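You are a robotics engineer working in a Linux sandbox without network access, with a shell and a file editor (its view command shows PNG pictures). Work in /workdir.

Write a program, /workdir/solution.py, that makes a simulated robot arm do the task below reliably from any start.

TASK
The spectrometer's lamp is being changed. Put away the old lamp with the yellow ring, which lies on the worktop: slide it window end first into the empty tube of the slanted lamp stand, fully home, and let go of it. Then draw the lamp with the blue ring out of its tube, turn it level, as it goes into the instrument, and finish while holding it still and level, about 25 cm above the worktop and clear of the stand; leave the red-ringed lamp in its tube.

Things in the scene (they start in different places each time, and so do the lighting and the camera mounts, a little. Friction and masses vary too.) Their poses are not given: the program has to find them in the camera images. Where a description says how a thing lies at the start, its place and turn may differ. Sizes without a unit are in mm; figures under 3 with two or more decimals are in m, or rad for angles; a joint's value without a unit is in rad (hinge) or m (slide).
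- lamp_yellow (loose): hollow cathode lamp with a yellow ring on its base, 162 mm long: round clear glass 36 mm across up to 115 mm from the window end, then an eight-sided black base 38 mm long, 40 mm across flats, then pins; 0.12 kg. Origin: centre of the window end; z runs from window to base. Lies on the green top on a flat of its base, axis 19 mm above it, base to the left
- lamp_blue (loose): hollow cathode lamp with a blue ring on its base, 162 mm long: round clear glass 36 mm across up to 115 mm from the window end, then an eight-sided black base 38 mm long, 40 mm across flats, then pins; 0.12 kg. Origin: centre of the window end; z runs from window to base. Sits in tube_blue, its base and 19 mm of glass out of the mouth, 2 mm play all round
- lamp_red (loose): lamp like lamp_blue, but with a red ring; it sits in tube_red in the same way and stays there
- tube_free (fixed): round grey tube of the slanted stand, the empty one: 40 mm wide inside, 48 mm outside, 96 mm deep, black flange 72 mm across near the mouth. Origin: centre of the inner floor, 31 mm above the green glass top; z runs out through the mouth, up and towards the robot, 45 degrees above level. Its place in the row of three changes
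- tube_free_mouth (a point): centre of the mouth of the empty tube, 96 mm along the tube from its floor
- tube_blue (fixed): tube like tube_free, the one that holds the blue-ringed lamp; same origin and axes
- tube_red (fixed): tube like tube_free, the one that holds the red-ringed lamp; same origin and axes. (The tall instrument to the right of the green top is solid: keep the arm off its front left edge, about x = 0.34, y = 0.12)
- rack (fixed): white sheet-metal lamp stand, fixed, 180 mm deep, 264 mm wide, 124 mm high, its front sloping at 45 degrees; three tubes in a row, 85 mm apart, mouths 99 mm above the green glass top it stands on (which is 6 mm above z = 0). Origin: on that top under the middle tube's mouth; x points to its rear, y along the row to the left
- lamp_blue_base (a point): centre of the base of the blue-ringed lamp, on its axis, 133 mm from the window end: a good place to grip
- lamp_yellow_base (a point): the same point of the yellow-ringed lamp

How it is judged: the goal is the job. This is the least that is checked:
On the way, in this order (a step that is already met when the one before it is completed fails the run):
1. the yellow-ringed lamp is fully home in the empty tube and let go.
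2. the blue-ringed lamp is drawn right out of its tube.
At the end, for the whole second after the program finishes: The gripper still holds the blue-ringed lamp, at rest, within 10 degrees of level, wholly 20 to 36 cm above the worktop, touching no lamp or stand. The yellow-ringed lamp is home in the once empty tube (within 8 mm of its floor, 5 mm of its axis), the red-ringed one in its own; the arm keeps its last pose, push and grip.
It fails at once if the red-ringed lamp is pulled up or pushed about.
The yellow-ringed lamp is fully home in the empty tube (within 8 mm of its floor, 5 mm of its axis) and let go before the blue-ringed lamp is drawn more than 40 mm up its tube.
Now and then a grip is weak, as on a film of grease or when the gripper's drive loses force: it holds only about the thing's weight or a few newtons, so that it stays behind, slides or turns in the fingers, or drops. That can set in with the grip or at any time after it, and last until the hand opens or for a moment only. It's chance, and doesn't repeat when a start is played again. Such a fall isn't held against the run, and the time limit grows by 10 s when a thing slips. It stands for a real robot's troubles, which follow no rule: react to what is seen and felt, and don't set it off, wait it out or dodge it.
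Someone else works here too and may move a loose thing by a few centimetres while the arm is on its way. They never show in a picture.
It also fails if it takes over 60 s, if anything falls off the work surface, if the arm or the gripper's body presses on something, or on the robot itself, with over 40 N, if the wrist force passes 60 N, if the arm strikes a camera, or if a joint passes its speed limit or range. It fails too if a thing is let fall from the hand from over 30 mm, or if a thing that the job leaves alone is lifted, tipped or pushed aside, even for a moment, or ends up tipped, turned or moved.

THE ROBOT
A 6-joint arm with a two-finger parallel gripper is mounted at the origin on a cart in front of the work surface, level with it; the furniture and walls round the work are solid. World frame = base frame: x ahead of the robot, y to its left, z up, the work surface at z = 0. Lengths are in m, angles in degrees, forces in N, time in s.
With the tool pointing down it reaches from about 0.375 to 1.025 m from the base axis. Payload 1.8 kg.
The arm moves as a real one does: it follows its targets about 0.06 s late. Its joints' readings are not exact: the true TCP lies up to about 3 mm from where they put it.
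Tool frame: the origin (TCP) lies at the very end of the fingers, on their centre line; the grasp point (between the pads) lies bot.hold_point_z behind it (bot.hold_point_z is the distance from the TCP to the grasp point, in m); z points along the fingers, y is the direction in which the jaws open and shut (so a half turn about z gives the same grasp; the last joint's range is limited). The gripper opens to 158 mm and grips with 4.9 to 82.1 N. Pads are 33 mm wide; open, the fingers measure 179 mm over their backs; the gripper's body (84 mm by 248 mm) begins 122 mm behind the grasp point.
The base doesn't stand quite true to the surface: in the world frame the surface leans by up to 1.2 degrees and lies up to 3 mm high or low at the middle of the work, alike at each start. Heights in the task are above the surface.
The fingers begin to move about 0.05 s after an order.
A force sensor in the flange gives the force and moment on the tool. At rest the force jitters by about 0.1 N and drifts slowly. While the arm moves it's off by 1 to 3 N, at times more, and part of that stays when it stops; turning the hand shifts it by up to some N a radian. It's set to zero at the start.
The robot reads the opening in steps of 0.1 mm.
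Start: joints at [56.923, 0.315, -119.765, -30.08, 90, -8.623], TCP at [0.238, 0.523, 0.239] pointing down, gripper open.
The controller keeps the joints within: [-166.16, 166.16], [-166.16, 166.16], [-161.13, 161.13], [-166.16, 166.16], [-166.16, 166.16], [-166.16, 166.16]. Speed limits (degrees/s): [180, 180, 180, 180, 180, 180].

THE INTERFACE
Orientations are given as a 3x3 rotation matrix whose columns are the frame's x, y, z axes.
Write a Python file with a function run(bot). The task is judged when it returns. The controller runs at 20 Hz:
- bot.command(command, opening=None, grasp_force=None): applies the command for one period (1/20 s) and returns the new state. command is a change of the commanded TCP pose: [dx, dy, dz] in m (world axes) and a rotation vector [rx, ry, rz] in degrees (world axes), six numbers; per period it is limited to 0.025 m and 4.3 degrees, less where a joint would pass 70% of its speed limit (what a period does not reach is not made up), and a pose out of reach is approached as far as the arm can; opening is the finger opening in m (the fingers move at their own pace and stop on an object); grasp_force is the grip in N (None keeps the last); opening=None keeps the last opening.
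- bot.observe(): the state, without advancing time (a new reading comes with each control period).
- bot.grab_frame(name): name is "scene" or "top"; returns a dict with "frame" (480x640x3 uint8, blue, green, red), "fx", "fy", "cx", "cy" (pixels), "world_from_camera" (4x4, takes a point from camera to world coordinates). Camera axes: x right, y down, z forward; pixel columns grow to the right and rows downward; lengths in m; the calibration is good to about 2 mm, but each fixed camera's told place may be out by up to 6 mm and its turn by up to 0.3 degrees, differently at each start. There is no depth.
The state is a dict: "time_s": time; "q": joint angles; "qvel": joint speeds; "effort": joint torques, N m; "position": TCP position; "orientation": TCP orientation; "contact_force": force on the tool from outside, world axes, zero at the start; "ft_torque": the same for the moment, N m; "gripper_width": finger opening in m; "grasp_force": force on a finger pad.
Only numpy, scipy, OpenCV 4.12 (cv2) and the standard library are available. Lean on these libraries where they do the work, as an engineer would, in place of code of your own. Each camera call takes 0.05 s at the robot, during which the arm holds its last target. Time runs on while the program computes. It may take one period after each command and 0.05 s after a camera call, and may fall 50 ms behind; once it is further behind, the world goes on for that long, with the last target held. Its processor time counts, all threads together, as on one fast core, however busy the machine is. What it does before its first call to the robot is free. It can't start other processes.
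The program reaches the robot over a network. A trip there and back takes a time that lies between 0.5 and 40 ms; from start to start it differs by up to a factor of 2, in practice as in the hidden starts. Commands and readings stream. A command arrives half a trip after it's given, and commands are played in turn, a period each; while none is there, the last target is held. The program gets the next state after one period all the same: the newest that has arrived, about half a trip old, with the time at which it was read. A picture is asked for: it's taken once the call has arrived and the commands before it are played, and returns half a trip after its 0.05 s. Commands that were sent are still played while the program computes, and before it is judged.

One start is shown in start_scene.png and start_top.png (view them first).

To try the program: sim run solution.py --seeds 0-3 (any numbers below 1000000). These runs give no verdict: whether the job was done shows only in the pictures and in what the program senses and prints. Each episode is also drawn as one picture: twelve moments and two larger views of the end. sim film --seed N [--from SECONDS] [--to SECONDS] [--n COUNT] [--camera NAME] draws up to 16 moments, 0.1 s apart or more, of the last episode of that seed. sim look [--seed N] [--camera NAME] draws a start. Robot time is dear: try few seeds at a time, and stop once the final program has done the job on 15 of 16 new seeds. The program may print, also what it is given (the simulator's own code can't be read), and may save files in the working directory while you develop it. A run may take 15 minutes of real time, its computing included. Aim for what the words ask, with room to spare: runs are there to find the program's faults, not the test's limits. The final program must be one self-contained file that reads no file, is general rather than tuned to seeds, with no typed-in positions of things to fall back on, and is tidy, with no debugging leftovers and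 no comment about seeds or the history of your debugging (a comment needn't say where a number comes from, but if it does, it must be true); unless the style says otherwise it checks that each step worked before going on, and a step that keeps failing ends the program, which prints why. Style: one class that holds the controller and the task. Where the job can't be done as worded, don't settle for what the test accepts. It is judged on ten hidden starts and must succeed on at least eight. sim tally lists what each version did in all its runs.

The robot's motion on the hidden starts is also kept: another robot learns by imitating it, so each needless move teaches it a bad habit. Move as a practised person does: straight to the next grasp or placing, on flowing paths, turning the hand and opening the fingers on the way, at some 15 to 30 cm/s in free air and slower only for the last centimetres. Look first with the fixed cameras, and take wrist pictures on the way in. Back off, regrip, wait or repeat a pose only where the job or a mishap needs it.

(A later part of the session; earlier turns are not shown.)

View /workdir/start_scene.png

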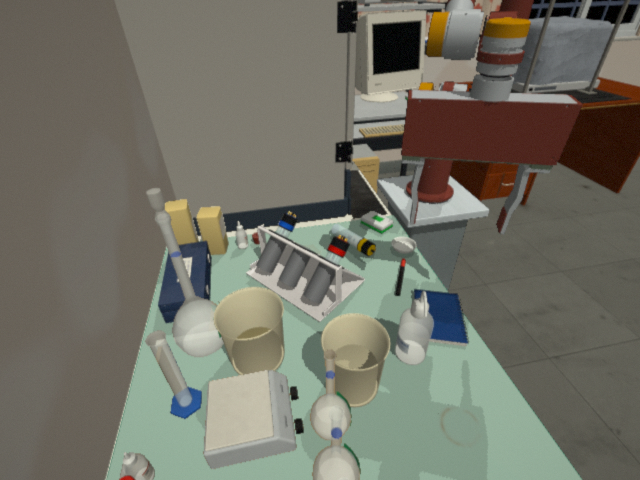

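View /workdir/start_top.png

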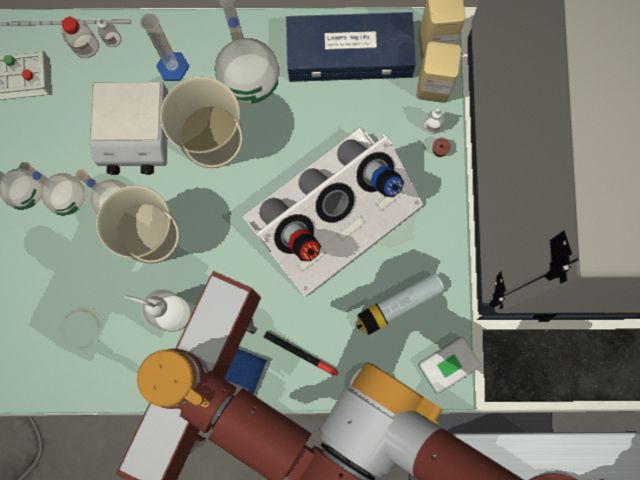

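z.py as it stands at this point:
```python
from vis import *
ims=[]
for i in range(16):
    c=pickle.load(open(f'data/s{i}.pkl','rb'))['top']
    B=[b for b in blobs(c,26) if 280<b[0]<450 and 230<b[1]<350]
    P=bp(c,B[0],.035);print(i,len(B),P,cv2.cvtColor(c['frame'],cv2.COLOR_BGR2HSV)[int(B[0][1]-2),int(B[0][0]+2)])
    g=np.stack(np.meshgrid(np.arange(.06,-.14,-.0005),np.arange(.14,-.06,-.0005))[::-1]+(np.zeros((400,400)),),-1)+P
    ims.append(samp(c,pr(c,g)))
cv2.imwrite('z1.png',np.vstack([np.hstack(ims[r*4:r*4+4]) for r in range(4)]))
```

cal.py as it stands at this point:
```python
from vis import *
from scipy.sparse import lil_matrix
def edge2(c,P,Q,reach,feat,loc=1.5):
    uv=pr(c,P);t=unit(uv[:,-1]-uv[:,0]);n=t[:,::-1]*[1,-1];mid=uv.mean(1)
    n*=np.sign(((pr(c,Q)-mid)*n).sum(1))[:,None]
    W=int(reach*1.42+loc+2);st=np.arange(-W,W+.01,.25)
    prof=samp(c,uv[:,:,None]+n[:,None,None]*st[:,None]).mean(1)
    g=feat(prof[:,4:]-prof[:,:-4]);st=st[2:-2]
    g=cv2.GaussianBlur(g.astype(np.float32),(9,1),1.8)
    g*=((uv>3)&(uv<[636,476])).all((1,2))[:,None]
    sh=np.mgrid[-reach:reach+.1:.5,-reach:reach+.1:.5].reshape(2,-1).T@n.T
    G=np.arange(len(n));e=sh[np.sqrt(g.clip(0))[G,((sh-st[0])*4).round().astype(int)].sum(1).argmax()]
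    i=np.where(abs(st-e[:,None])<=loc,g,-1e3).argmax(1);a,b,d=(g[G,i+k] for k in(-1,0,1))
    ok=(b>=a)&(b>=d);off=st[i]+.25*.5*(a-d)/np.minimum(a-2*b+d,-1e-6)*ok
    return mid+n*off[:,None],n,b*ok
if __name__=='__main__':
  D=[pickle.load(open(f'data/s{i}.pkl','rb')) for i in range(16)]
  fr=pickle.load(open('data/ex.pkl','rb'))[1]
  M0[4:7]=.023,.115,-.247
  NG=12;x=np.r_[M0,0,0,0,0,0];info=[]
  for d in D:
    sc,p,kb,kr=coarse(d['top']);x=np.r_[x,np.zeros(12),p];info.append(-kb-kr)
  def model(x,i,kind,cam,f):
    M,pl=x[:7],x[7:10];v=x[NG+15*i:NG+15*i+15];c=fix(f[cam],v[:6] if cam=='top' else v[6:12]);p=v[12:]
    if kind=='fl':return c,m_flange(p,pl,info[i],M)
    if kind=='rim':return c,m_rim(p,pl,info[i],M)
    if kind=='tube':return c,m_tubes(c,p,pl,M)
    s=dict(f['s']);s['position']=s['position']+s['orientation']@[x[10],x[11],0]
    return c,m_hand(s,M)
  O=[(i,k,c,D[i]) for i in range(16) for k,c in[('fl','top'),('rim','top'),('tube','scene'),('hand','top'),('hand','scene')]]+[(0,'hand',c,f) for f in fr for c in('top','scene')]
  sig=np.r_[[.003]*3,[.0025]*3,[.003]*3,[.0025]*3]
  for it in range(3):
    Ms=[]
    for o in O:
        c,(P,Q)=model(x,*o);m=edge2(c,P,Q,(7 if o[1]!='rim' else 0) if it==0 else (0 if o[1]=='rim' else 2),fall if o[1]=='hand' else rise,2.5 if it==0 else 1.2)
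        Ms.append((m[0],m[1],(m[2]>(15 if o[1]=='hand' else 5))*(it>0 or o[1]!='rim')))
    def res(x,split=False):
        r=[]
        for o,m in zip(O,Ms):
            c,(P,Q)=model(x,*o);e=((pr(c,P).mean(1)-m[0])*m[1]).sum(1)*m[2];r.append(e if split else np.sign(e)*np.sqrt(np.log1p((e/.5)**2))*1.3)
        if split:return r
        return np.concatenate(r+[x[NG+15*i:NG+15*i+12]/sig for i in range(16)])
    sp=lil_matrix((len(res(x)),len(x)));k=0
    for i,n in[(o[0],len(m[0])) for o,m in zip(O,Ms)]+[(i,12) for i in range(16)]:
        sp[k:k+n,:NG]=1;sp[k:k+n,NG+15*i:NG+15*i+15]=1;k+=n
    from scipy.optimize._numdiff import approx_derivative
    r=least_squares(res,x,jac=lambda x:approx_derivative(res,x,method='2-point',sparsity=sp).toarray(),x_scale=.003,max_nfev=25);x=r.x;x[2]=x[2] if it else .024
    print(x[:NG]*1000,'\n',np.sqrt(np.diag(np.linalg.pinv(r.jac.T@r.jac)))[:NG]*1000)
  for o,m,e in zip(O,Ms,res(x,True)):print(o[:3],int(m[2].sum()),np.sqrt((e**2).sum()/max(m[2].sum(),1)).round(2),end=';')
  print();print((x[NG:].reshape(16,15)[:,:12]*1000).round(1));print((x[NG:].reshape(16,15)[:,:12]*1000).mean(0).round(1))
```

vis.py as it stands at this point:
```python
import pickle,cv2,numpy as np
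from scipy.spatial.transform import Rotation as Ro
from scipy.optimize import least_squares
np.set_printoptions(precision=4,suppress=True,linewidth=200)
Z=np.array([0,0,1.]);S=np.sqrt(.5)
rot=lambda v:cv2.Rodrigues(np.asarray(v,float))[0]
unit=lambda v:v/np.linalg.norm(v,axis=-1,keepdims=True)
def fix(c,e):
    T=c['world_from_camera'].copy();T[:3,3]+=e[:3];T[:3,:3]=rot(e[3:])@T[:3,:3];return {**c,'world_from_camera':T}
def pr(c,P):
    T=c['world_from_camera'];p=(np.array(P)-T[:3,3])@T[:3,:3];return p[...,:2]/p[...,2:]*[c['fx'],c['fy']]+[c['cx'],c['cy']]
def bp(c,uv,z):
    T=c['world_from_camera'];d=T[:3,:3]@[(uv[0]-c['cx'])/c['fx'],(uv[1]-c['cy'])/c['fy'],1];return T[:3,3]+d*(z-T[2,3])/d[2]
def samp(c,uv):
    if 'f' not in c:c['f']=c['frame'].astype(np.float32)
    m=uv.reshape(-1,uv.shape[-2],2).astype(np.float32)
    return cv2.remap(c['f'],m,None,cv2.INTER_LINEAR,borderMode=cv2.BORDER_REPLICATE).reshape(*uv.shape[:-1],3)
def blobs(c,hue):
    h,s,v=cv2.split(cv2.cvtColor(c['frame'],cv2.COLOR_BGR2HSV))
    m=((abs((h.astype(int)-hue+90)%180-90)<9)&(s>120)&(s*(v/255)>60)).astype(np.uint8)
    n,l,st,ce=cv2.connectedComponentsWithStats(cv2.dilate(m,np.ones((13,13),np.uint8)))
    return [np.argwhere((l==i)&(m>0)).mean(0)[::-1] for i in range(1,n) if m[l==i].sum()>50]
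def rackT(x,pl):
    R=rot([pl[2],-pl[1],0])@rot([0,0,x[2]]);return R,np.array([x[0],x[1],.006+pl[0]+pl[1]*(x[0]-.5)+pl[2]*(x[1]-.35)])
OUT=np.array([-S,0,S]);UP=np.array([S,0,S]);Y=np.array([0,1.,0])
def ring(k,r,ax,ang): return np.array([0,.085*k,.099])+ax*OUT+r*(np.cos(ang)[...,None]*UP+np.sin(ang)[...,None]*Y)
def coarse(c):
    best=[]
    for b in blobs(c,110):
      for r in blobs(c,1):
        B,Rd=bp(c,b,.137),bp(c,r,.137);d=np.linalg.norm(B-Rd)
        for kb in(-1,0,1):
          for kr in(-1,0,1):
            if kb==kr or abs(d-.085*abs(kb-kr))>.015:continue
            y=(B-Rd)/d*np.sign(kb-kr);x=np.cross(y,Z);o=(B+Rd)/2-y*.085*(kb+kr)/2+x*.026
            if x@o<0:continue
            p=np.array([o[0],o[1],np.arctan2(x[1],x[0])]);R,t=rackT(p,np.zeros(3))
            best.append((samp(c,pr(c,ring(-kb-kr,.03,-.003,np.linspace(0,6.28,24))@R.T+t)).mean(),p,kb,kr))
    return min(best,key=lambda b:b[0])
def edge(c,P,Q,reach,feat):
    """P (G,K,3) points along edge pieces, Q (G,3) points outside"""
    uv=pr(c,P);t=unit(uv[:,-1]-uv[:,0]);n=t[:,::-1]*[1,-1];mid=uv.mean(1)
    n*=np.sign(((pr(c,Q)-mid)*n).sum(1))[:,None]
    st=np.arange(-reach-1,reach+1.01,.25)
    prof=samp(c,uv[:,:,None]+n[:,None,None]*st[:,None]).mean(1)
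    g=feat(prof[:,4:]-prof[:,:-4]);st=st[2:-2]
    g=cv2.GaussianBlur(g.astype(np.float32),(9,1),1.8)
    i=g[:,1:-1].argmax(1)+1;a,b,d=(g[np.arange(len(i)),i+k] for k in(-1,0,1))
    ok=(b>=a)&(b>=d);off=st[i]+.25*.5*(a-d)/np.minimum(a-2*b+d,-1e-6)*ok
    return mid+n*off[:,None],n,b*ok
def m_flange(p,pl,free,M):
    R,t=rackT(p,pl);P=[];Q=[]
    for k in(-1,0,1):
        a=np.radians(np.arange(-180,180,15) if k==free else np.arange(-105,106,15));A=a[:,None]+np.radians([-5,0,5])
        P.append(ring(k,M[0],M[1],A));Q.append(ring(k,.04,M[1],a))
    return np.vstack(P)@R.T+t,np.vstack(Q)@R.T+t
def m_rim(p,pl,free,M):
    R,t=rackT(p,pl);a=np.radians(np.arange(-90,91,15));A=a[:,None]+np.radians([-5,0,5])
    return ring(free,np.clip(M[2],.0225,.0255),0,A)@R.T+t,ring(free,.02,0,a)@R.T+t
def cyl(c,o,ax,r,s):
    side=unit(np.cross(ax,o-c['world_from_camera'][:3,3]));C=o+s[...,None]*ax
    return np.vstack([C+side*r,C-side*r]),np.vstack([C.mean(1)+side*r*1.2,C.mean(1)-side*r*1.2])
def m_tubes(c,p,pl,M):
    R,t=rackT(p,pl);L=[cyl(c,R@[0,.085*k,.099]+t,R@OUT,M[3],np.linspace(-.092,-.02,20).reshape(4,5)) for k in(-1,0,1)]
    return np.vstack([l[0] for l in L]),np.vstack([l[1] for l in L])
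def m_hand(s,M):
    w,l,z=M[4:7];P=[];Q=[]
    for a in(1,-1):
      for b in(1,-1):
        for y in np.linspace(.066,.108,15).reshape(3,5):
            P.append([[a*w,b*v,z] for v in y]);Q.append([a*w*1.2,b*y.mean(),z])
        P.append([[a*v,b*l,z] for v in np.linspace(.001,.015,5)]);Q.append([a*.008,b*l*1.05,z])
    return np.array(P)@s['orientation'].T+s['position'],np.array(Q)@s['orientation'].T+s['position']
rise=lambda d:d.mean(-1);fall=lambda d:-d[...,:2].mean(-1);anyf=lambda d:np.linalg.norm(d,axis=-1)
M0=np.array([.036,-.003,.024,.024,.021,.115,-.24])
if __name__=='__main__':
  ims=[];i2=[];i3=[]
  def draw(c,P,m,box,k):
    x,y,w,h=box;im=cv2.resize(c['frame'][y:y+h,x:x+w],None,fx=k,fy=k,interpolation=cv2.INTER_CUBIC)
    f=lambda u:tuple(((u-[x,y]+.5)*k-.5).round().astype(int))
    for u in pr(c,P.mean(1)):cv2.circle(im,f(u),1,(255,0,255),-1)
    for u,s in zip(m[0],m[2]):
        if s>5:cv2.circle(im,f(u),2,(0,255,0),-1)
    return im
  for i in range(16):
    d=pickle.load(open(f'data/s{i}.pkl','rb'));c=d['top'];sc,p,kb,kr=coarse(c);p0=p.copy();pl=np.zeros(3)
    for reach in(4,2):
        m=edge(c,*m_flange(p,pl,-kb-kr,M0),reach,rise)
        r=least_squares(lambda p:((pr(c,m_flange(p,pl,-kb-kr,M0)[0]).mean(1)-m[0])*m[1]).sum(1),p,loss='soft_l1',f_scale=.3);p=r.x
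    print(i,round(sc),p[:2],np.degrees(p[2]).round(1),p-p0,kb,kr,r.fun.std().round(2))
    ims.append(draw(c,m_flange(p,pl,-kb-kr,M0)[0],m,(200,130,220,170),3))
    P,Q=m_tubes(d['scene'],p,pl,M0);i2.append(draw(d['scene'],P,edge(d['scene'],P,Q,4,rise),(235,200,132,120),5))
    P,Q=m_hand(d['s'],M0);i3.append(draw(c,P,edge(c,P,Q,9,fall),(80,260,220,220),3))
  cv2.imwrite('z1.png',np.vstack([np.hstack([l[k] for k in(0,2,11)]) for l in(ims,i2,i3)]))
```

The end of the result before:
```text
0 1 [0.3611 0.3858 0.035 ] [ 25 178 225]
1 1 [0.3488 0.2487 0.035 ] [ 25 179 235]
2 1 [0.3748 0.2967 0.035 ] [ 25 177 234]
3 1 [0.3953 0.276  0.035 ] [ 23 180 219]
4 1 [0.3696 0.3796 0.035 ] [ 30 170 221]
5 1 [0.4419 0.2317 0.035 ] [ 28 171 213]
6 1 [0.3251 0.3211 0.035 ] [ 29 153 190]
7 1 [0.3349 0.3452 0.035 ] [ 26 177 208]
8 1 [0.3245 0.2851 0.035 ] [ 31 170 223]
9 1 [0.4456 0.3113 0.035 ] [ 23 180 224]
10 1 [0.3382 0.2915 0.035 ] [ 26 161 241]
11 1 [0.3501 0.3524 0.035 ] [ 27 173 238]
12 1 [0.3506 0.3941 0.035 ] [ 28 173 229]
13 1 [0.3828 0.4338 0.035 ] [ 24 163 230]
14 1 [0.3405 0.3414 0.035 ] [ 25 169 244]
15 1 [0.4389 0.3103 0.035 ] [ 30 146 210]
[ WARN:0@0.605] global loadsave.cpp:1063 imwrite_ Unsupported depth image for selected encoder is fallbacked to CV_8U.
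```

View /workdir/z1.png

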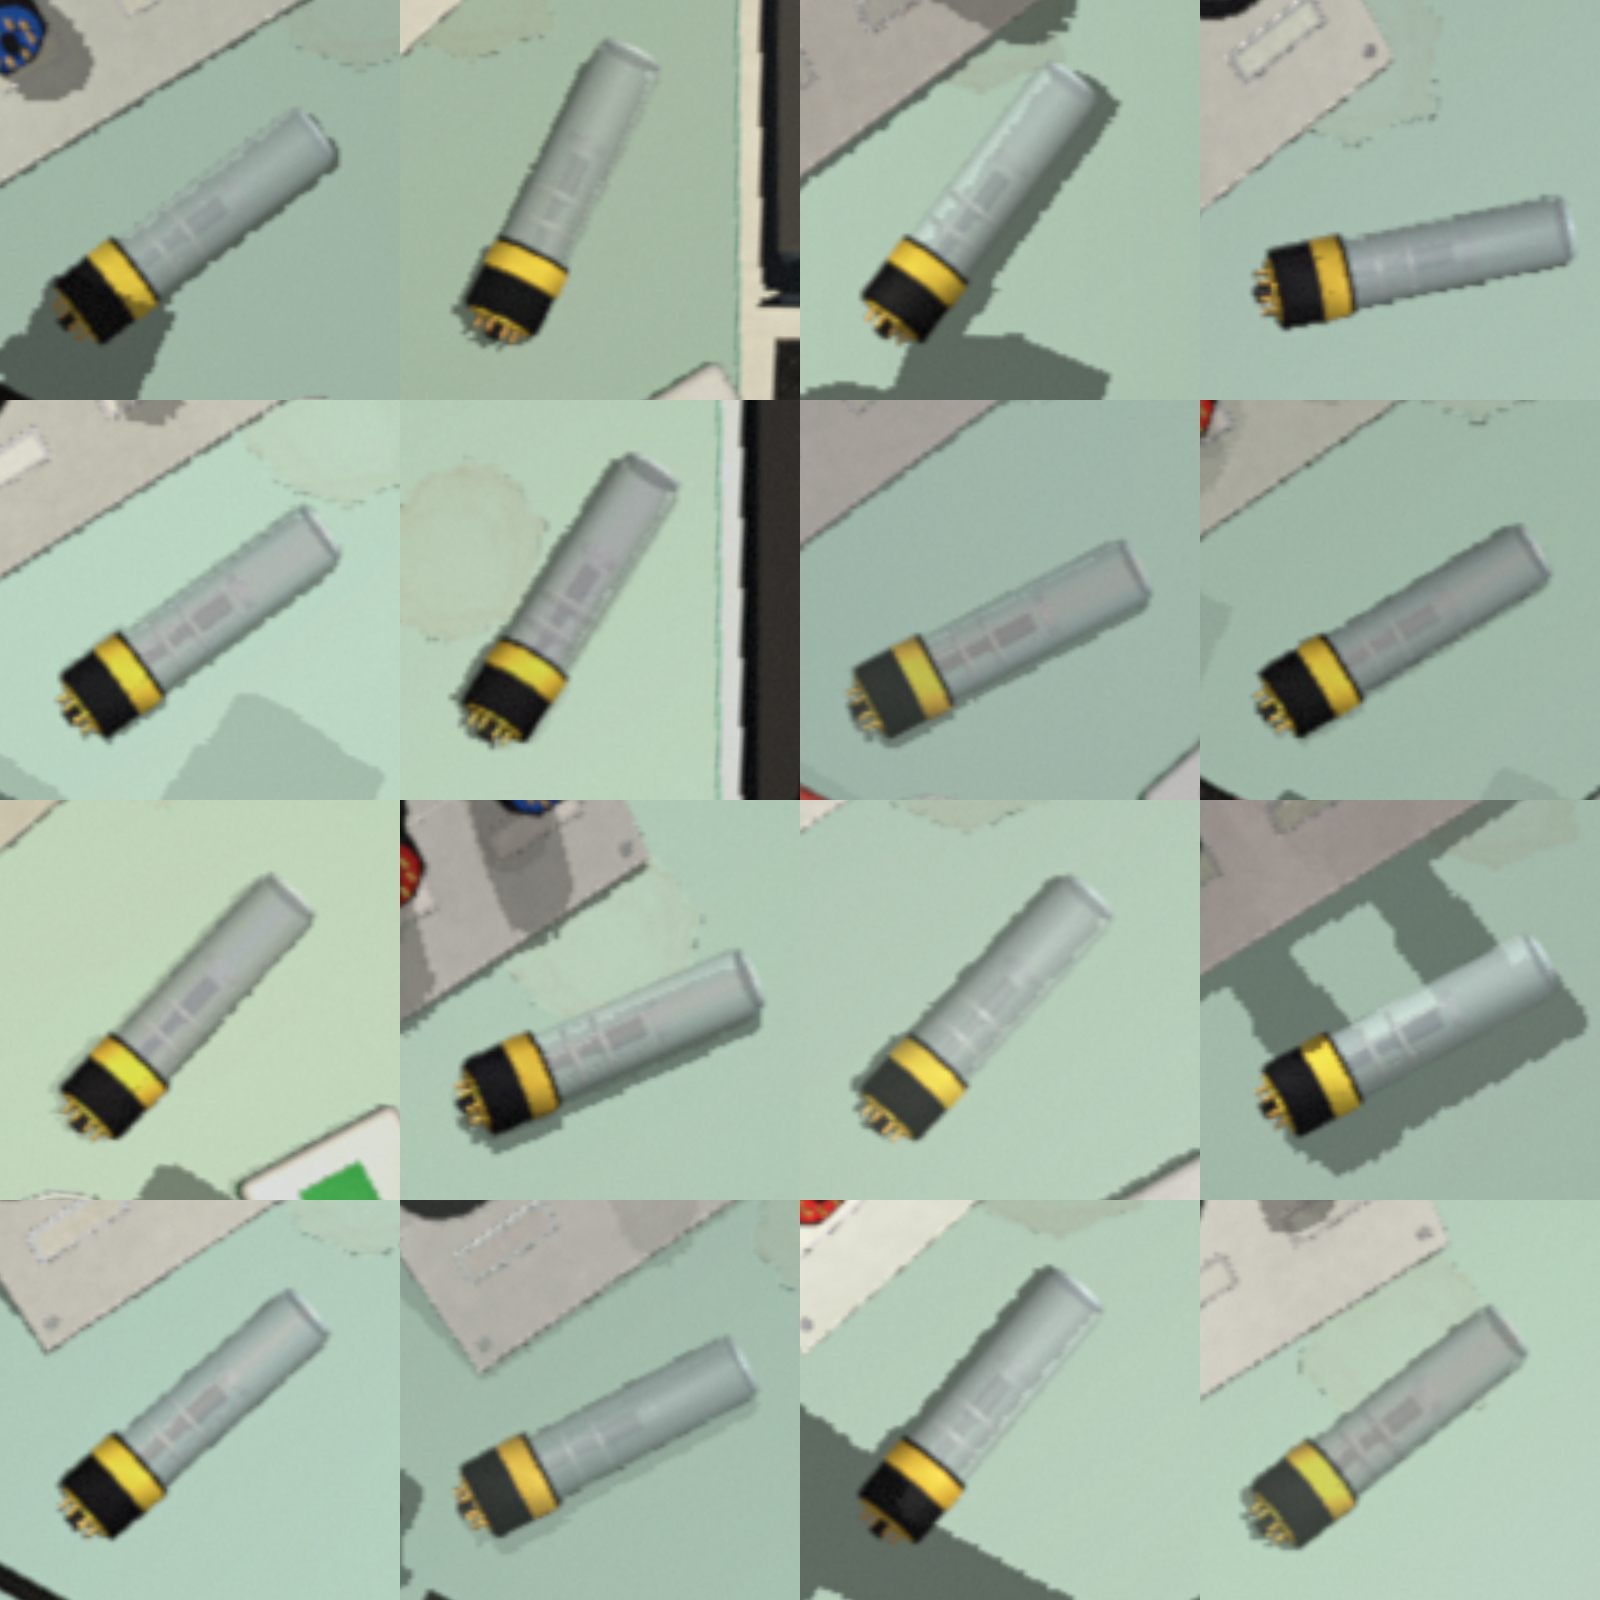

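```bash
cd /workdir; sed -i 's/    M,pl=x\[:7\],x\[7:10\];/    M,pl=x[:7].copy(),x[7:10];M[1]=M[1] if it else -.003;/; s/x\[2\]=x\[2\] if it else .024/x[1:3]=x[1:3] if it else (-.003,.024)/' cal.py; python3 cal.py | cut -c1-400 | sed -n '1,7p;$p'
```

```text
[  35.3623   -3.       24.       24.1013   23.4833  118.1425 -246.9495   -1.8641  -25.3225   -4.5765    0.2697    0.1447] 
 [0.0374 0.     0.     0.0566 0.0354 0.1144 0.3228 0.7595 2.1459 2.9072 0.1643 0.1733]
[  35.4202   -1.1454   23.9743   24.0823   23.4814  118.1366 -247.1598   -2.7625  -24.7729   -3.5066    0.2794    0.1804] 
 [0.0366 0.2168 0.0827 0.0563 0.0352 0.0985 0.2819 0.7459 2.0972 2.8566 0.1502 0.1563]
[  35.4218   -1.2109   24.0144   24.0888   23.481   118.1358 -247.1671   -2.7476  -24.4537   -3.7728    0.2854    0.1847] 
 [0.0366 0.2165 0.0825 0.0563 0.0352 0.0985 0.2818 0.7458 2.1009 2.856  0.1506 0.1566]
(0, 'fl', 'top') 54 0.11;(0, 'rim', 'top') 13 0.1;(0, 'tube', 'scene') 24 0.22;(0, 'hand', 'top') 10 0.14;(0, 'hand', 'scene') 16 0.22;(1, 'fl', 'top') 54 0.11;(1, 'rim', 'top') 13 0.07;(1, 'tube', 'scene') 24 0.22;(1, 'hand', 'top') 12 0.07;(1, 'hand', 'scene') 16 0.11;(2, 'fl', 'top') 54 0.12;(2, 'rim', 'top') 13 0.14;(2, 'tube', 'scene') 22 0.34;(2, 'hand', 'top') 13 0.11;(2, 'hand', 'scene') 1
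[-1.  -1.1  0.  -0.7 -0.1 -0.5  0.1 -1.4  1.3  1.   1.8  0.7]
```

```bash
cd /workdir; cat > lean.py <<'E'
from vis import *
L=[]
for i in range(16):
  d=pickle.load(open(f'data/s{i}.pkl','rb'))
  for k,n in enumerate(('top','scene')):
    c=d[n];T=c['world_from_camera']
    for l in cv2.createLineSegmentDetector().detect(cv2.cvtColor(c['frame'],cv2.COLOR_BGR2GRAY))[0][:,0]:
        a,b=l[:2],l[2:];ln=np.linalg.norm(a-b)
        if ln<90:continue
        ra,rb=(unit(T[:3,:3]@[(u[0]-c['cx'])/c['fx'],(u[1]-c['cy'])/c['fy'],1]) for u in(a,b));N=unit(np.cross(ra,rb));ax=abs(N@rot([0,.018,0])).argmin()
        if abs(N@rot([0,.018,0]))[ax]<.025:L.append((*N,ax,ln,i,k))
L=np.array(L)
for sel in(L[:,5]>=0,L[:,5]<8,L[:,5]>=8,L[:,6]==1):
    A=L[sel];r=least_squares(lambda v:(A[:,:3]@rot(v))[np.arange(len(A)),A[:,3].astype(int)],[0,.015,0],loss='cauchy',f_scale=.003);print(len(A),r.x*1000,np.median(abs(r.fun)))
E
python3 lean.py
```

```text
301 [10.653   6.6215 -0.5694] 0.0028851941068791112
148 [11.691   7.8036 -0.7285] 0.0030894752513753454
153 [ 9.7716  5.3107 -0.4683] 0.0024702326654062142
73 [10.7254  6.7676  0.5683] 0.001822776641407568
```

```bash
cd /workdir; sed -i 's/rot(\[0,.018,0\])/rot([.0106,.0066,0])/g' lean.py; python3 lean.py
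sed -i 's/P.append(ring(k,M\[0\],M\[1\],A));/P.append(ring(k,M[0],M[1],A)-(M[7] if len(M)>7 else 0)*OUT*(np.cos(A)>0)[...,None]);/' vis.py
sed 's/M\[1\]=M\[1\] if it else -.003;/M[1]=M[1] if it else -.001;M=np.r_[M,x[8]];pl=np.array([x[7],-.0067,.0106]);/' cal.py > cal2.py; python3 cal2.py | cut -c1-400 | sed -n '5,7p;$p'
sed 's/M\[1\]=M\[1\] if it else -.003;/M[1]=M[1] if it else -.001;M=np.r_[M,.002];/' cal.py > cal3.py; python3 cal3.py | cut -c1-400 | sed -n '5,7p;$p'
```

```text
283 [11.0114  6.6558 -0.6691] 0.0026787288390903974
142 [11.9565  7.8176 -0.8229] 0.002985092997159213
141 [10.1805  5.3606 -0.5661] 0.0021204100907331403
73 [10.7254  6.7676  0.5683] 0.001822776641407568
[      35.3162        0.2172       23.9937       24.0839       23.4673      118.1112     -247.1638       -4.8296        1.8083 19164460.5833        0.2387        0.1298] 
 [0.0457 0.2362 0.0837 0.0543 0.0351 0.0975 0.2808 0.6535 0.2127    nan 0.1478 0.1525]
(0, 'fl', 'top') 54 0.11;(0, 'rim', 'top') 13 0.1;(0, 'tube', 'scene') 24 0.23;(0, 'hand', 'top') 10 0.15;(0, 'hand', 'scene') 16 0.22;(1, 'fl', 'top') 54 0.13;(1, 'rim', 'top') 13 0.08;(1, 'tube', 'scene') 24 0.19;(1, 'hand', 'top') 12 0.07;(1, 'hand', 'scene') 16 0.12;(2, 'fl', 'top') 54 0.13;(2, 'rim', 'top') 13 0.15;(2, 'tube', 'scene') 22 0.36;(2, 'hand', 'top') 13 0.1;(2, 'hand', 'scene') 16
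[-0.7 -1.1 -0.6 -0.7  0.3 -0.3  0.3 -1.2  1.5  0.9  1.4  0.5]
[  35.2533    0.2931   23.9804   24.0325   23.4703  118.0853 -247.1536   -3.6826  -12.045    13.9648    0.2543    0.1193] 
 [0.0366 0.21   0.0836 0.0563 0.0352 0.0984 0.2808 0.7473 2.0917 2.8981 0.1482 0.1531]
(0, 'fl', 'top') 54 0.1;(0, 'rim', 'top') 13 0.12;(0, 'tube', 'scene') 24 0.21;(0, 'hand', 'top') 10 0.15;(0, 'hand', 'scene') 16 0.22;(1, 'fl', 'top') 54 0.12;(1, 'rim', 'top') 13 0.09;(1, 'tube', 'scene') 24 0.2;(1, 'hand', 'top') 12 0.07;(1, 'hand', 'scene') 16 0.12;(2, 'fl', 'top') 54 0.12;(2, 'rim', 'top') 13 0.15;(2, 'tube', 'scene') 22 0.36;(2, 'hand', 'top') 13 0.1;(2, 'hand', 'scene') 16 
[-0.5 -1.2 -0.4 -0.5  0.4 -0.2  0.2 -1.5  1.3  0.9  1.6  0.4]
/workdir/cal2.py:48: RuntimeWarning: invalid value encountered in sqrt
  print(x[:NG]*1000,'\n',np.sqrt(np.diag(np.linalg.pinv(r.jac.T@r.jac)))[:NG]*1000)
/workdir/cal3.py:48: RuntimeWarning: invalid value encountered in sqrt
  print(x[:NG]*1000,'\n',np.sqrt(np.diag(np.linalg.pinv(r.jac.T@r.jac)))[:NG]*1000)
```

```bash
cd /workdir; cat > clr.py <<'E'
from vis import *
def ik(p,R):
    w=p-.30529*R[:,2];q1=np.arctan2(w[1],w[0])-np.arcsin(.08623/np.hypot(*w[:2]))
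    r=np.array([np.cos(q1),np.sin(q1),0]);l=np.cross(Z,r);k=unit(np.cross(R[:,2],l));w1=w-.19995*k-.08623*l
    d=w1-.3041*Z;D=np.linalg.norm(d);a=np.arctan2(d@r,d[2])-np.arccos((.45174**2+D*D-.42304**2)/(2*.45174*D))
    return .3041*Z+.45174*(np.sin(a)*r+np.cos(a)*Z),w1,w,r,l,D,np.degrees(np.arctan2(np.cross(k,R[:,0])@R[:,2],k@R[:,0]))
inst=lambda P:np.linalg.norm(np.maximum(np.c_[.337-P[:,0],P[:,1]-.12,P[:,2]-.63],0),axis=1).min()
def arm(p,R):
    e,w1,w,r,l,D,q6=ik(p,R);a=np.linspace(0,6.28,16)[:,None]
    return min(inst(np.linspace(e,w1,25))-.033,inst(w1-.046*l+.049*(np.cos(a)*r+np.sin(a)*Z)),inst((w1-.04*l+.06*unit(e-w1))[None])-.012)
B=np.array([[x,y,z] for x in(-.042,0,.03) for y in np.linspace(-.124,.124,13) for z in(-.1335,-.17,-.21)])
def body(p,R,Rr,t):
    P=(B@R.T+p-t)@Rr;d=np.max([(P-[0,0,.099])@OUT,abs(P[:,1])-.132,P[:,2]-.124],0).min()
    C=np.array([[0,.085*k,.099]+OUT*s for k in(-1,0,1) for s in(.02,.035,.05)])
    return min(d,np.linalg.norm(P[:,None]-C,axis=2).min()-.024)
def tool(w,beta,roll):
    y=unit(np.cross(w,Z));R=np.c_[w,y,np.cross(w,y)];return R@rot([np.radians(roll),0,0])@rot([0,np.radians(beta),0])
for x,y,h in[(.5498,.3294,36.5),(.51,.361,36),(.5566,.365,33),(.5437,.385,31)]:
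    Rr,t=rackT([x,y,np.radians(h)],np.zeros(3))
    for k in(-1,0):
      print(x,y,k)
      for beta in(0,15,25,45):
        print('  ',beta,[int(1000*min(arm(Rr@([0,.085*k,.099]+OUT*s)+t,tool(-Rr@OUT,beta,roll)) for s in np.linspace(.03,.16,6))) for roll in(0,-5,-10,-15,-22,-30,-45)])
Ls=[(.3611,.3858,-54),(.3488,.2487,-26),(.3748,.2967,-37),(.3953,.276,-79),(.3696,.3796,-53),(.4419,.2317,-32),(.3251,.3211,-65),(.3349,.3452,-60),(.3245,.2851,-44),(.4456,.3113,-67),(.3382,.2915,-42),(.3501,.3524,-63),(.3506,.3941,-48),(.3828,.4338,-64),(.3405,.3414,-38),(.4389,.3103,-50)]
for i,(x,y,h) in enumerate(Ls):
    Rr,t=rackT(coarse(pickle.load(open(f'data/s{i}.pkl','rb'))['top'])[1],np.zeros(3));w=rot([0,0,np.radians(h)])[:,0];p=np.array([x,y,.018])-.008*w
    print(i,[(b,int(1000*arm(p,tool(w,b,0))),[int(1000*body(p,tool(w,b,r),Rr,t)) for r in(0,10,20)],np.round(ik(p,tool(w,b,0))[-2:],2).tolist()) for b in(0,15,25)])
ims=[]
for i in range(12):
    c=pickle.load(open(f'data/s{i}.pkl','rb'))['top'];_,p,kb,kr=coarse(c);Rr,t=rackT(p,np.zeros(3));g=np.linspace(.045,-.045,300)
    ims.append(samp(c,pr(c,([0,.085*kb,.099]+OUT*.057+(g[:,None,None]+.015)*UP+g[None,:,None]*Y)@Rr.T+t)))
cv2.imwrite('z1.png',np.vstack([np.hstack(ims[r*6:r*6+6]) for r in range(2)]).astype(np.uint8))
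E
python3 clr.py
```

View /workdir/z1.png

```text
0.5498 0.3294 -1
   0 [-28, -19, -7, 1, 15, 31, 62]
   15 [-33, -31, -21, -10, 6, 24, 48]
   25 [-33, -33, -32, -18, -12, -2, 29]
   45 [-33, -33, -33, -33, -22, -12, 4]
0.5498 0.3294 0
   0 [6, 17, 29, 40, 56, 72, 100]
   15 [-3, 8, 21, 34, 51, 70, 99]
   25 [-12, -6, 5, 16, 30, 47, 79]
   45 [-21, -12, -6, 0, 11, 29, 54]
0.51 0.361 -1
   0 [-10, 0, 11, 22, 37, 55, 84]
   15 [-24, -12, 0, 13, 31, 50, 76]
   25 [-31, -20, -12, -11, 5, 25, 58]
   45 [-33, -29, -19, -12, -6, 6, 35]
0.51 0.361 0
   0 [26, 38, 50, 61, 76, 93, 120]
   15 [18, 32, 45, 58, 75, 92, 122]
   25 [0, 13, 26, 39, 57, 77, 110]
   45 [-5, 3, 16, 27, 41, 57, 84]
0.5566 0.365 -1
   0 [-20, -10, 0, 11, 26, 43, 70]
   15 [-26, -16, -6, 4, 20, 39, 68]
   25 [-33, -25, -14, -2, 11, 26, 49]
   45 [-33, -33, -29, -20, -12, -1, 21]
0.5566 0.365 0
   0 [14, 26, 37, 48, 62, 78, 105]
   15 [11, 23, 35, 46, 62, 78, 106]
   25 [5, 18, 31, 43, 59, 76, 104]
   45 [-12, -6, 4, 15, 29, 45, 72]
0.5437 0.385 -1
   0 [-14, -2, 8, 19, 34, 51, 78]
   15 [-18, -7, 4, 15, 32, 49, 78]
   25 [-25, -13, -1, 10, 27, 43, 68]
   45 [-33, -25, -14, -11, -3, 12, 38]
0.5437 0.385 0
   0 [22, 33, 44, 55, 69, 85, 112]
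   15 [21, 33, 44, 55, 70, 87, 114]
   25 [18, 31, 43, 54, 69, 85, 113]
   45 [-1, 9, 20, 31, 45, 61, 89]
0 [(0, 69, [-11, 13, 42], [0.32, 92.38]), (15, 111, [12, 27, 52], [0.35, 101.18]), (25, 143, [33, 43, 63], [0.37, 107.39])]
1 [(0, 77, [31, 54, 81], [0.22, 50.72]), (15, 116, [38, 68, 99], [0.19, 59.17]), (25, 119, [42, 70, 101], [0.18, 64.7])]
2 [(0, 36, [-11, 17, 47], [0.27, 65.86]), (15, 75, [19, 36, 60], [0.26, 74.61]), (25, 105, [41, 52, 72], [0.26, 80.39])]
3 [(0, 22, [-11, 15, 31], [0.28, 104.55]), (15, 44, [-16, -10, 8], [0.32, 113.91]), (25, 68, [-10, -3, 6], [0.35, 120.45])]
4 [(0, 62, [-9, 13, 42], [0.32, 90.27]), (15, 105, [7, 24, 50], [0.34, 99.04]), (25, 137, [28, 39, 59], [0.36, 105.2])]
5 [(0, 3, [11, 42, 74], [0.29, 50.44]), (15, 43, [13, 44, 76], [0.26, 57.37]), (25, 66, [24, 50, 79], [0.25, 61.61])]
6 [(0, 65, [-2, 23, 53], [0.25, 99.77]), (15, 102, [-10, 17, 48], [0.29, 109.76]), (25, 127, [-10, 20, 48], [0.32, 116.67])]
7 [(0, 60, [-3, 27, 58], [0.28, 96.5]), (15, 110, [1, 30, 61], [0.31, 106.1]), (25, 133, [18, 39, 66], [0.33, 112.8])]
8 [(0, 80, [30, 59, 89], [0.22, 74.83]), (15, 104, [29, 58, 88], [0.23, 85.21]), (25, 128, [30, 59, 89], [0.23, 92.25])]
9 [(0, 0, [0, 12, 33], [0.34, 93.66]), (15, 42, [-9, 5, 19], [0.36, 102.23]), (25, 73, [-10, -12, -3], [0.38, 108.3])]
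10 [(0, 67, [42, 71, 99], [0.24, 72.62]), (15, 96, [44, 74, 105], [0.24, 82.52]), (25, 122, [52, 78, 107], [0.24, 89.22])]
11 [(0, 55, [-4, 18, 47], [0.29, 99.11]), (15, 102, [-6, 16, 44], [0.33, 108.38]), (25, 129, [-6, 18, 47], [0.35, 114.9])]
12 [(0, 77, [24, 33, 51], [0.32, 87.81]), (15, 120, [56, 66, 79], [0.34, 96.59]), (25, 151, [60, 84, 97], [0.35, 102.72])]
13 [(0, 78, [3, 16, 41], [0.38, 104.78]), (15, 133, [37, 45, 63], [0.41, 112.72]), (25, 159, [41, 63, 78], [0.44, 118.51])]
14 [(0, 57, [24, 35, 57], [0.27, 73.7]), (15, 107, [59, 67, 83], [0.27, 82.85]), (25, 139, [68, 88, 101], [0.28, 89.03])]
15 [(0, 2, [-3, 12, 39], [0.33, 76.87]), (15, 50, [-16, 4, 34], [0.33, 85.15]), (25, 77, [-11, 8, 29], [0.34, 90.75])]
```

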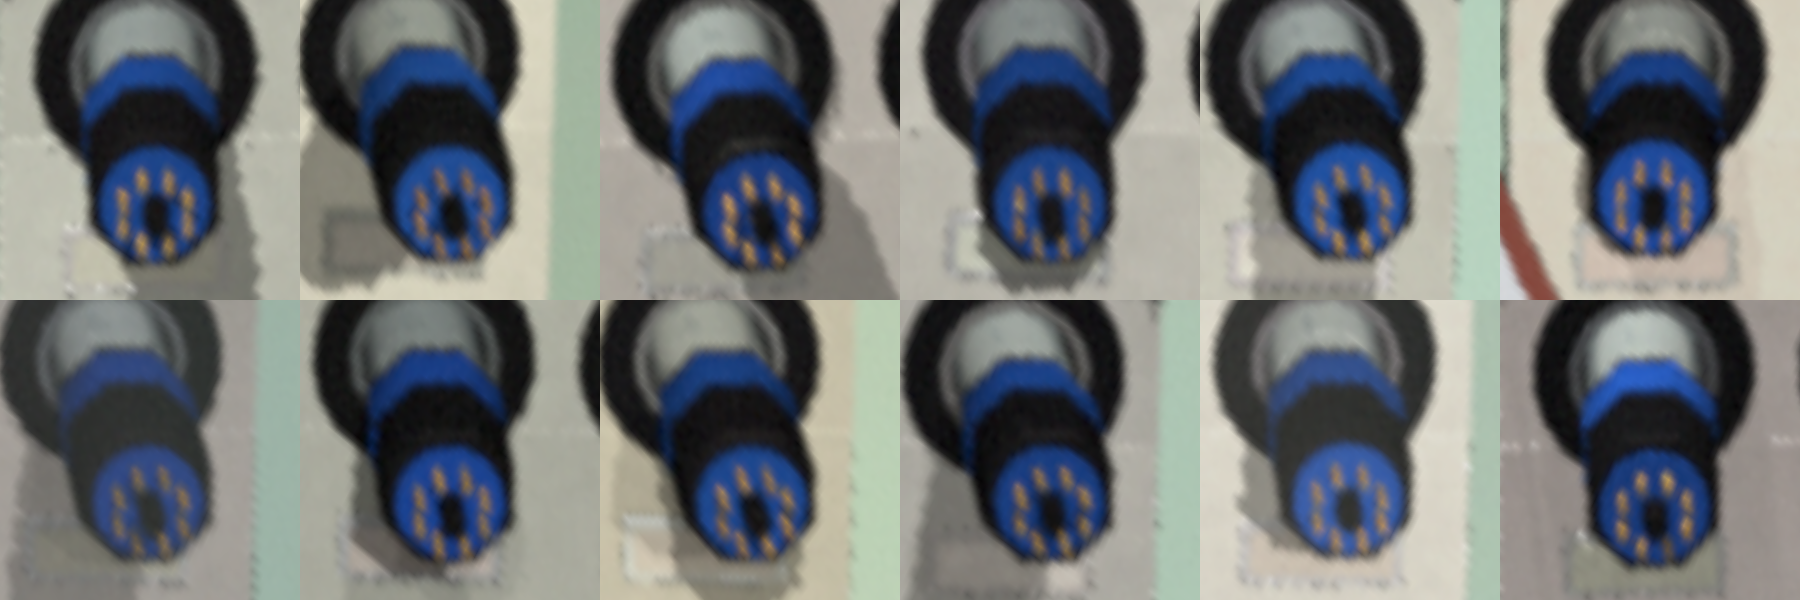

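```bash
cd /workdir; cat > z.py <<'E'
from vis import *
fr=pickle.load(open('data/ex.pkl','rb'))[1];ims=[]
E={'top':np.array([-6,-.5,-1.8,-.7,-1.5,2.5])/1e3,'scene':np.array([1.9,-.2,0,.4,-4.2,.5])/1e3}
for i,n in[(0,'scene'),(1,'scene'),(3,'scene'),(0,'top'),(4,'top'),(1,'top')]:
    c=fix(fr[i][n],E[n]);s=fr[i]['s'];W=lambda p:pr(c,np.array(p)@s['orientation'].T+s['position'])
    o=W([0,0,-.1])-85;g=np.arange(680)/4;im=samp(c,np.stack(np.meshgrid(g,g),-1)+o).astype(np.uint8)
    for P in([[a*.025,b*.121,-.1335] for a,b in[(1,1),(1,-1),(-1,-1),(-1,1)]],*[[[a*.0165,y,b] for a,b in[(1,0),(1,-.023),(-1,-.023),(-1,0)]] for y in(-.035,.035)]):
        cv2.polylines(im,[((W(P)-o)*4).round().astype(int)],True,(255,255,0))
    ims.append(im)
cv2.imwrite('z1.png',np.vstack([np.hstack(ims[:3]),np.hstack(ims[3:])]))
E
python3 z.py
```

View /workdir/z1.png

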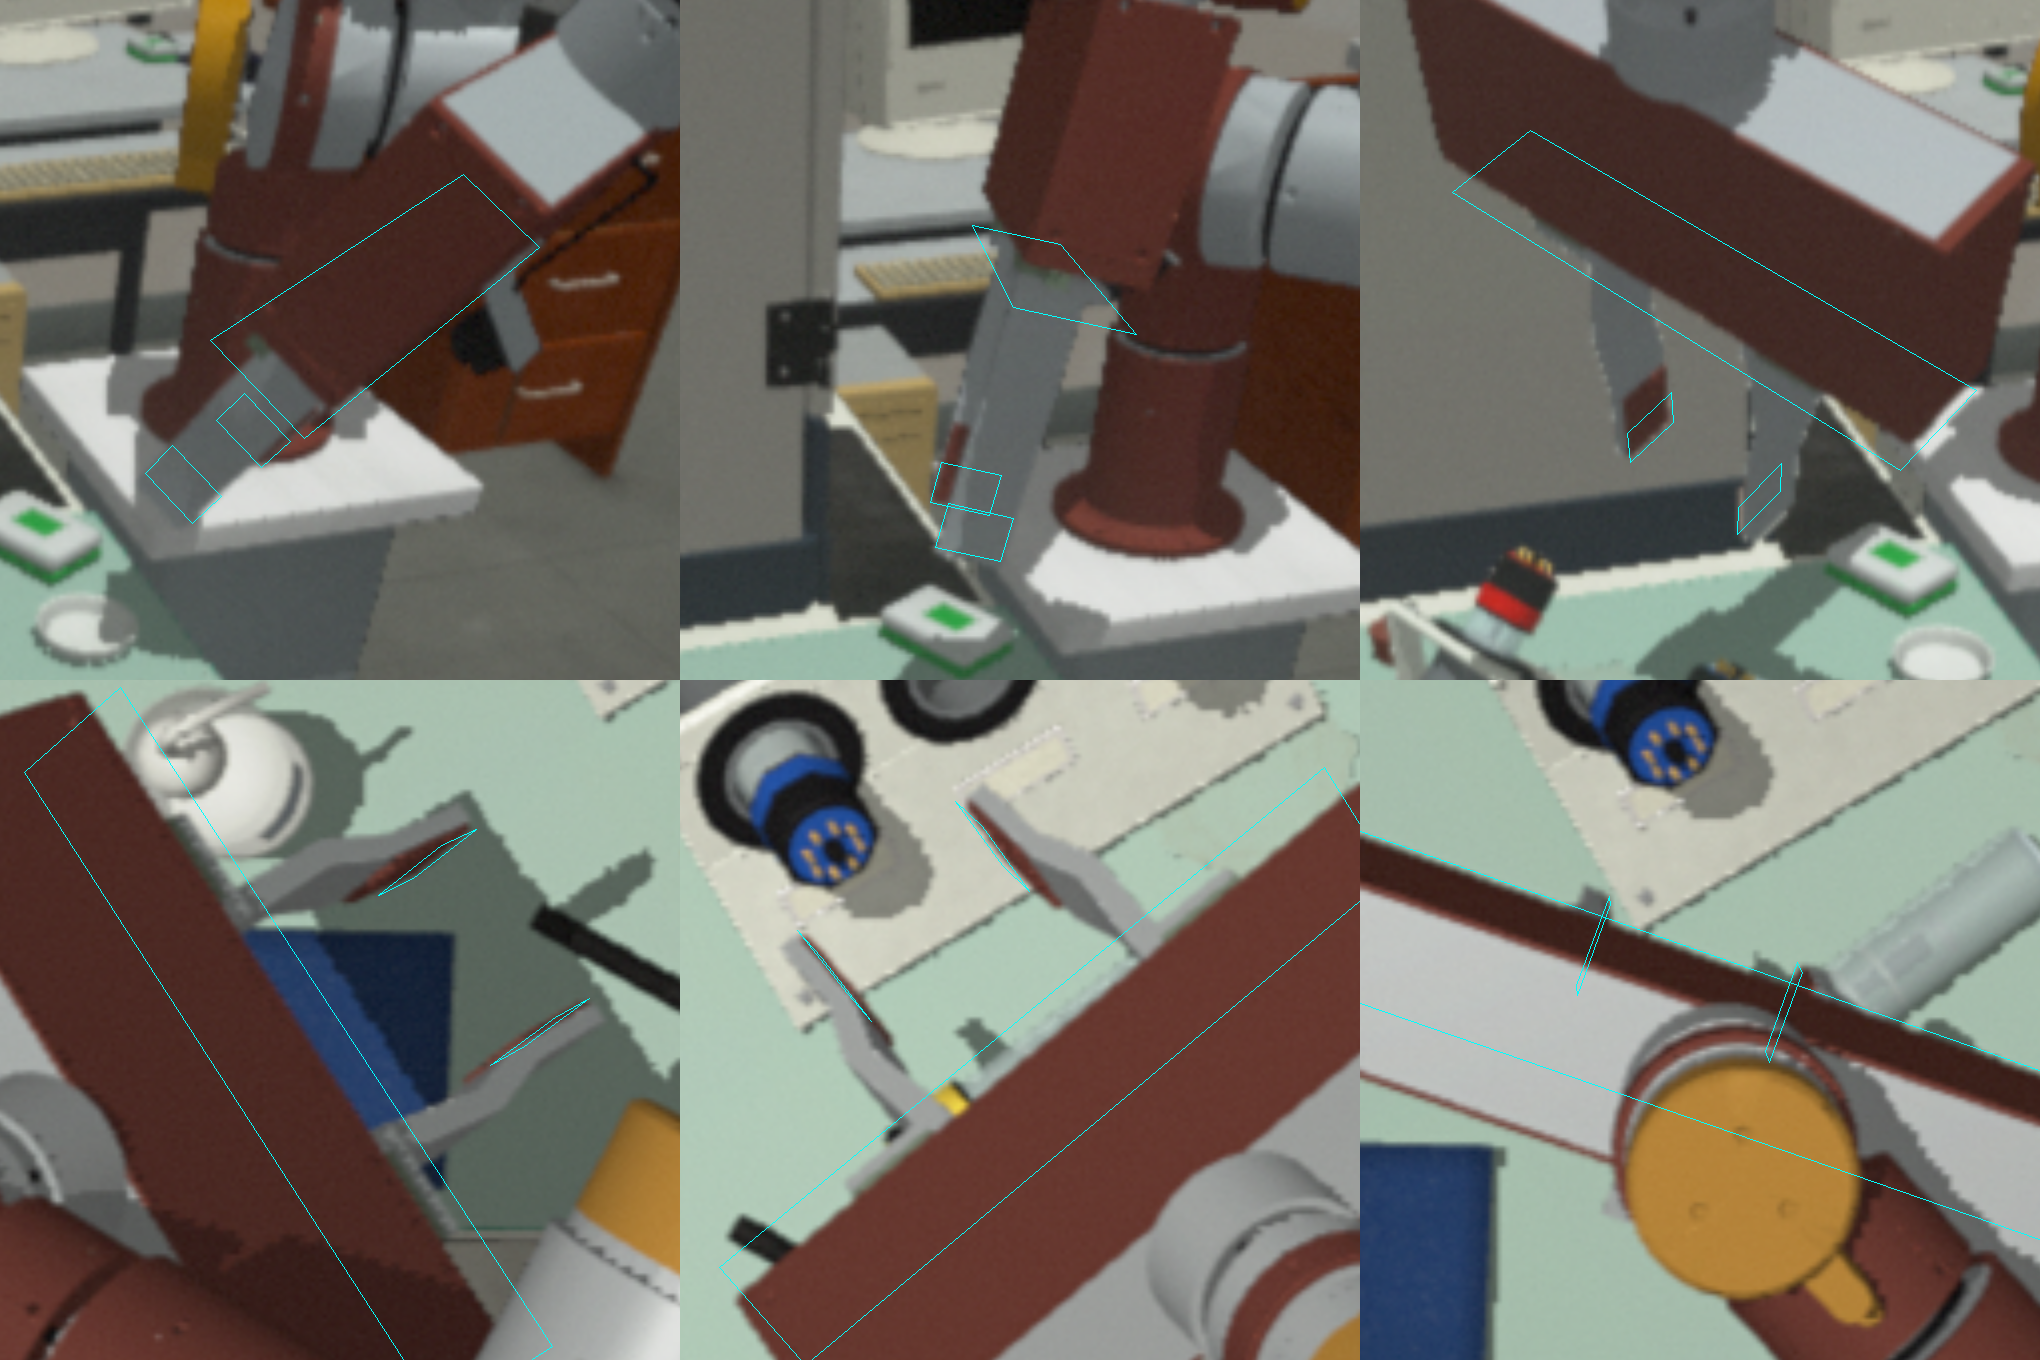

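```bash
cd /workdir; cat > z.py <<'E'
from vis import *
exec([l for l in open('clr.py') if l.startswith('Ls=')][0])
ims=[]
for i,(x,y,h) in enumerate(Ls):
    d=pickle.load(open(f'data/s{i}.pkl','rb'));c=d['top'];Rr,t=rackT(coarse(c)[1],np.zeros(3));w=rot([0,0,np.radians(h)])[:,0]
    ch=lambda v:np.log((v[...,1:2]+1)/(v[...,[2,0]]+1))
    g=np.mgrid[-.25:-.11:.01,-.12:.12:.01,0:1].reshape(3,-1).T;tab=np.median(ch(samp(c,pr(c,g@Rr.T+t))),0)
    gl=ch(samp(c,pr(c,np.array([x,y,.03])+np.linspace(.02,.11,20)[:,None]*w)))-tab
    rk=ch(samp(c,pr(c,np.array([[-.08,k,.018] for k in np.linspace(-.1,.1,9)])@Rr.T+t)))-tab
    print(i,tab.round(3),gl.mean(0).round(3),gl.std(0).round(3),np.median(rk,0).round(3))
    if i in(0,1,5,11):
        e=ch(cv2.GaussianBlur(c['f'],(0,0),.8))-tab;ims.append((255*np.exp(-.5*(((e+[.06,.08])/[.04,.025])**2).sum(-1))).astype(np.uint8))
cv2.imwrite('z1.png',np.vstack([np.hstack(ims[:2]),np.hstack(ims[2:])]))
E
python3 z.py
```

View /workdir/z1.png

```text
0 [0.131 0.095] [-0.055 -0.069] [0.012 0.012] [-0.127 -0.021]
1 [0.117 0.13 ] [-0.059 -0.075] [0.01 0.01] [-0.065 -0.013]
2 [0.125 0.103] [-0.055 -0.075] [0.009 0.012] [-0.155 -0.047]
3 [0.128 0.077] [-0.061 -0.071] [0.012 0.008] [-0.141 -0.017]
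4 [0.136 0.095] [-0.111 -0.079] [0.014 0.011] [-0.053 -0.01 ]
5 [0.114 0.113] [-0.097 -0.114] [0.014 0.014] [-0.074 -0.023]
6 [0.134 0.073] [-0.097 -0.051] [0.016 0.012] [-0.135 -0.031]
7 [0.139 0.093] [-0.113 -0.076] [0.013 0.007] [-0.128 -0.017]
8 [0.1   0.135] [-0.072 -0.136] [0.011 0.014] [-0.111 -0.006]
9 [0.13  0.099] [-0.089 -0.076] [0.016 0.012] [-0.099 -0.039]
10 [0.112 0.097] [-0.054 -0.066] [0.011 0.008] [-0.065 -0.016]
11 [0.124 0.085] [-0.051 -0.071] [0.012 0.012] [-0.171 -0.05 ]
12 [0.14  0.086] [-0.118 -0.065] [0.013 0.01 ] [-0.057 -0.011]
13 [0.139 0.09 ] [-0.059 -0.067] [0.012 0.007] [-0.131 -0.038]
14 [0.117 0.096] [-0.058 -0.07 ] [0.013 0.008] [-0.082 -0.003]
15 [0.122 0.095] [-0.103 -0.061] [0.009 0.008] [-0.051 -0.013]
```

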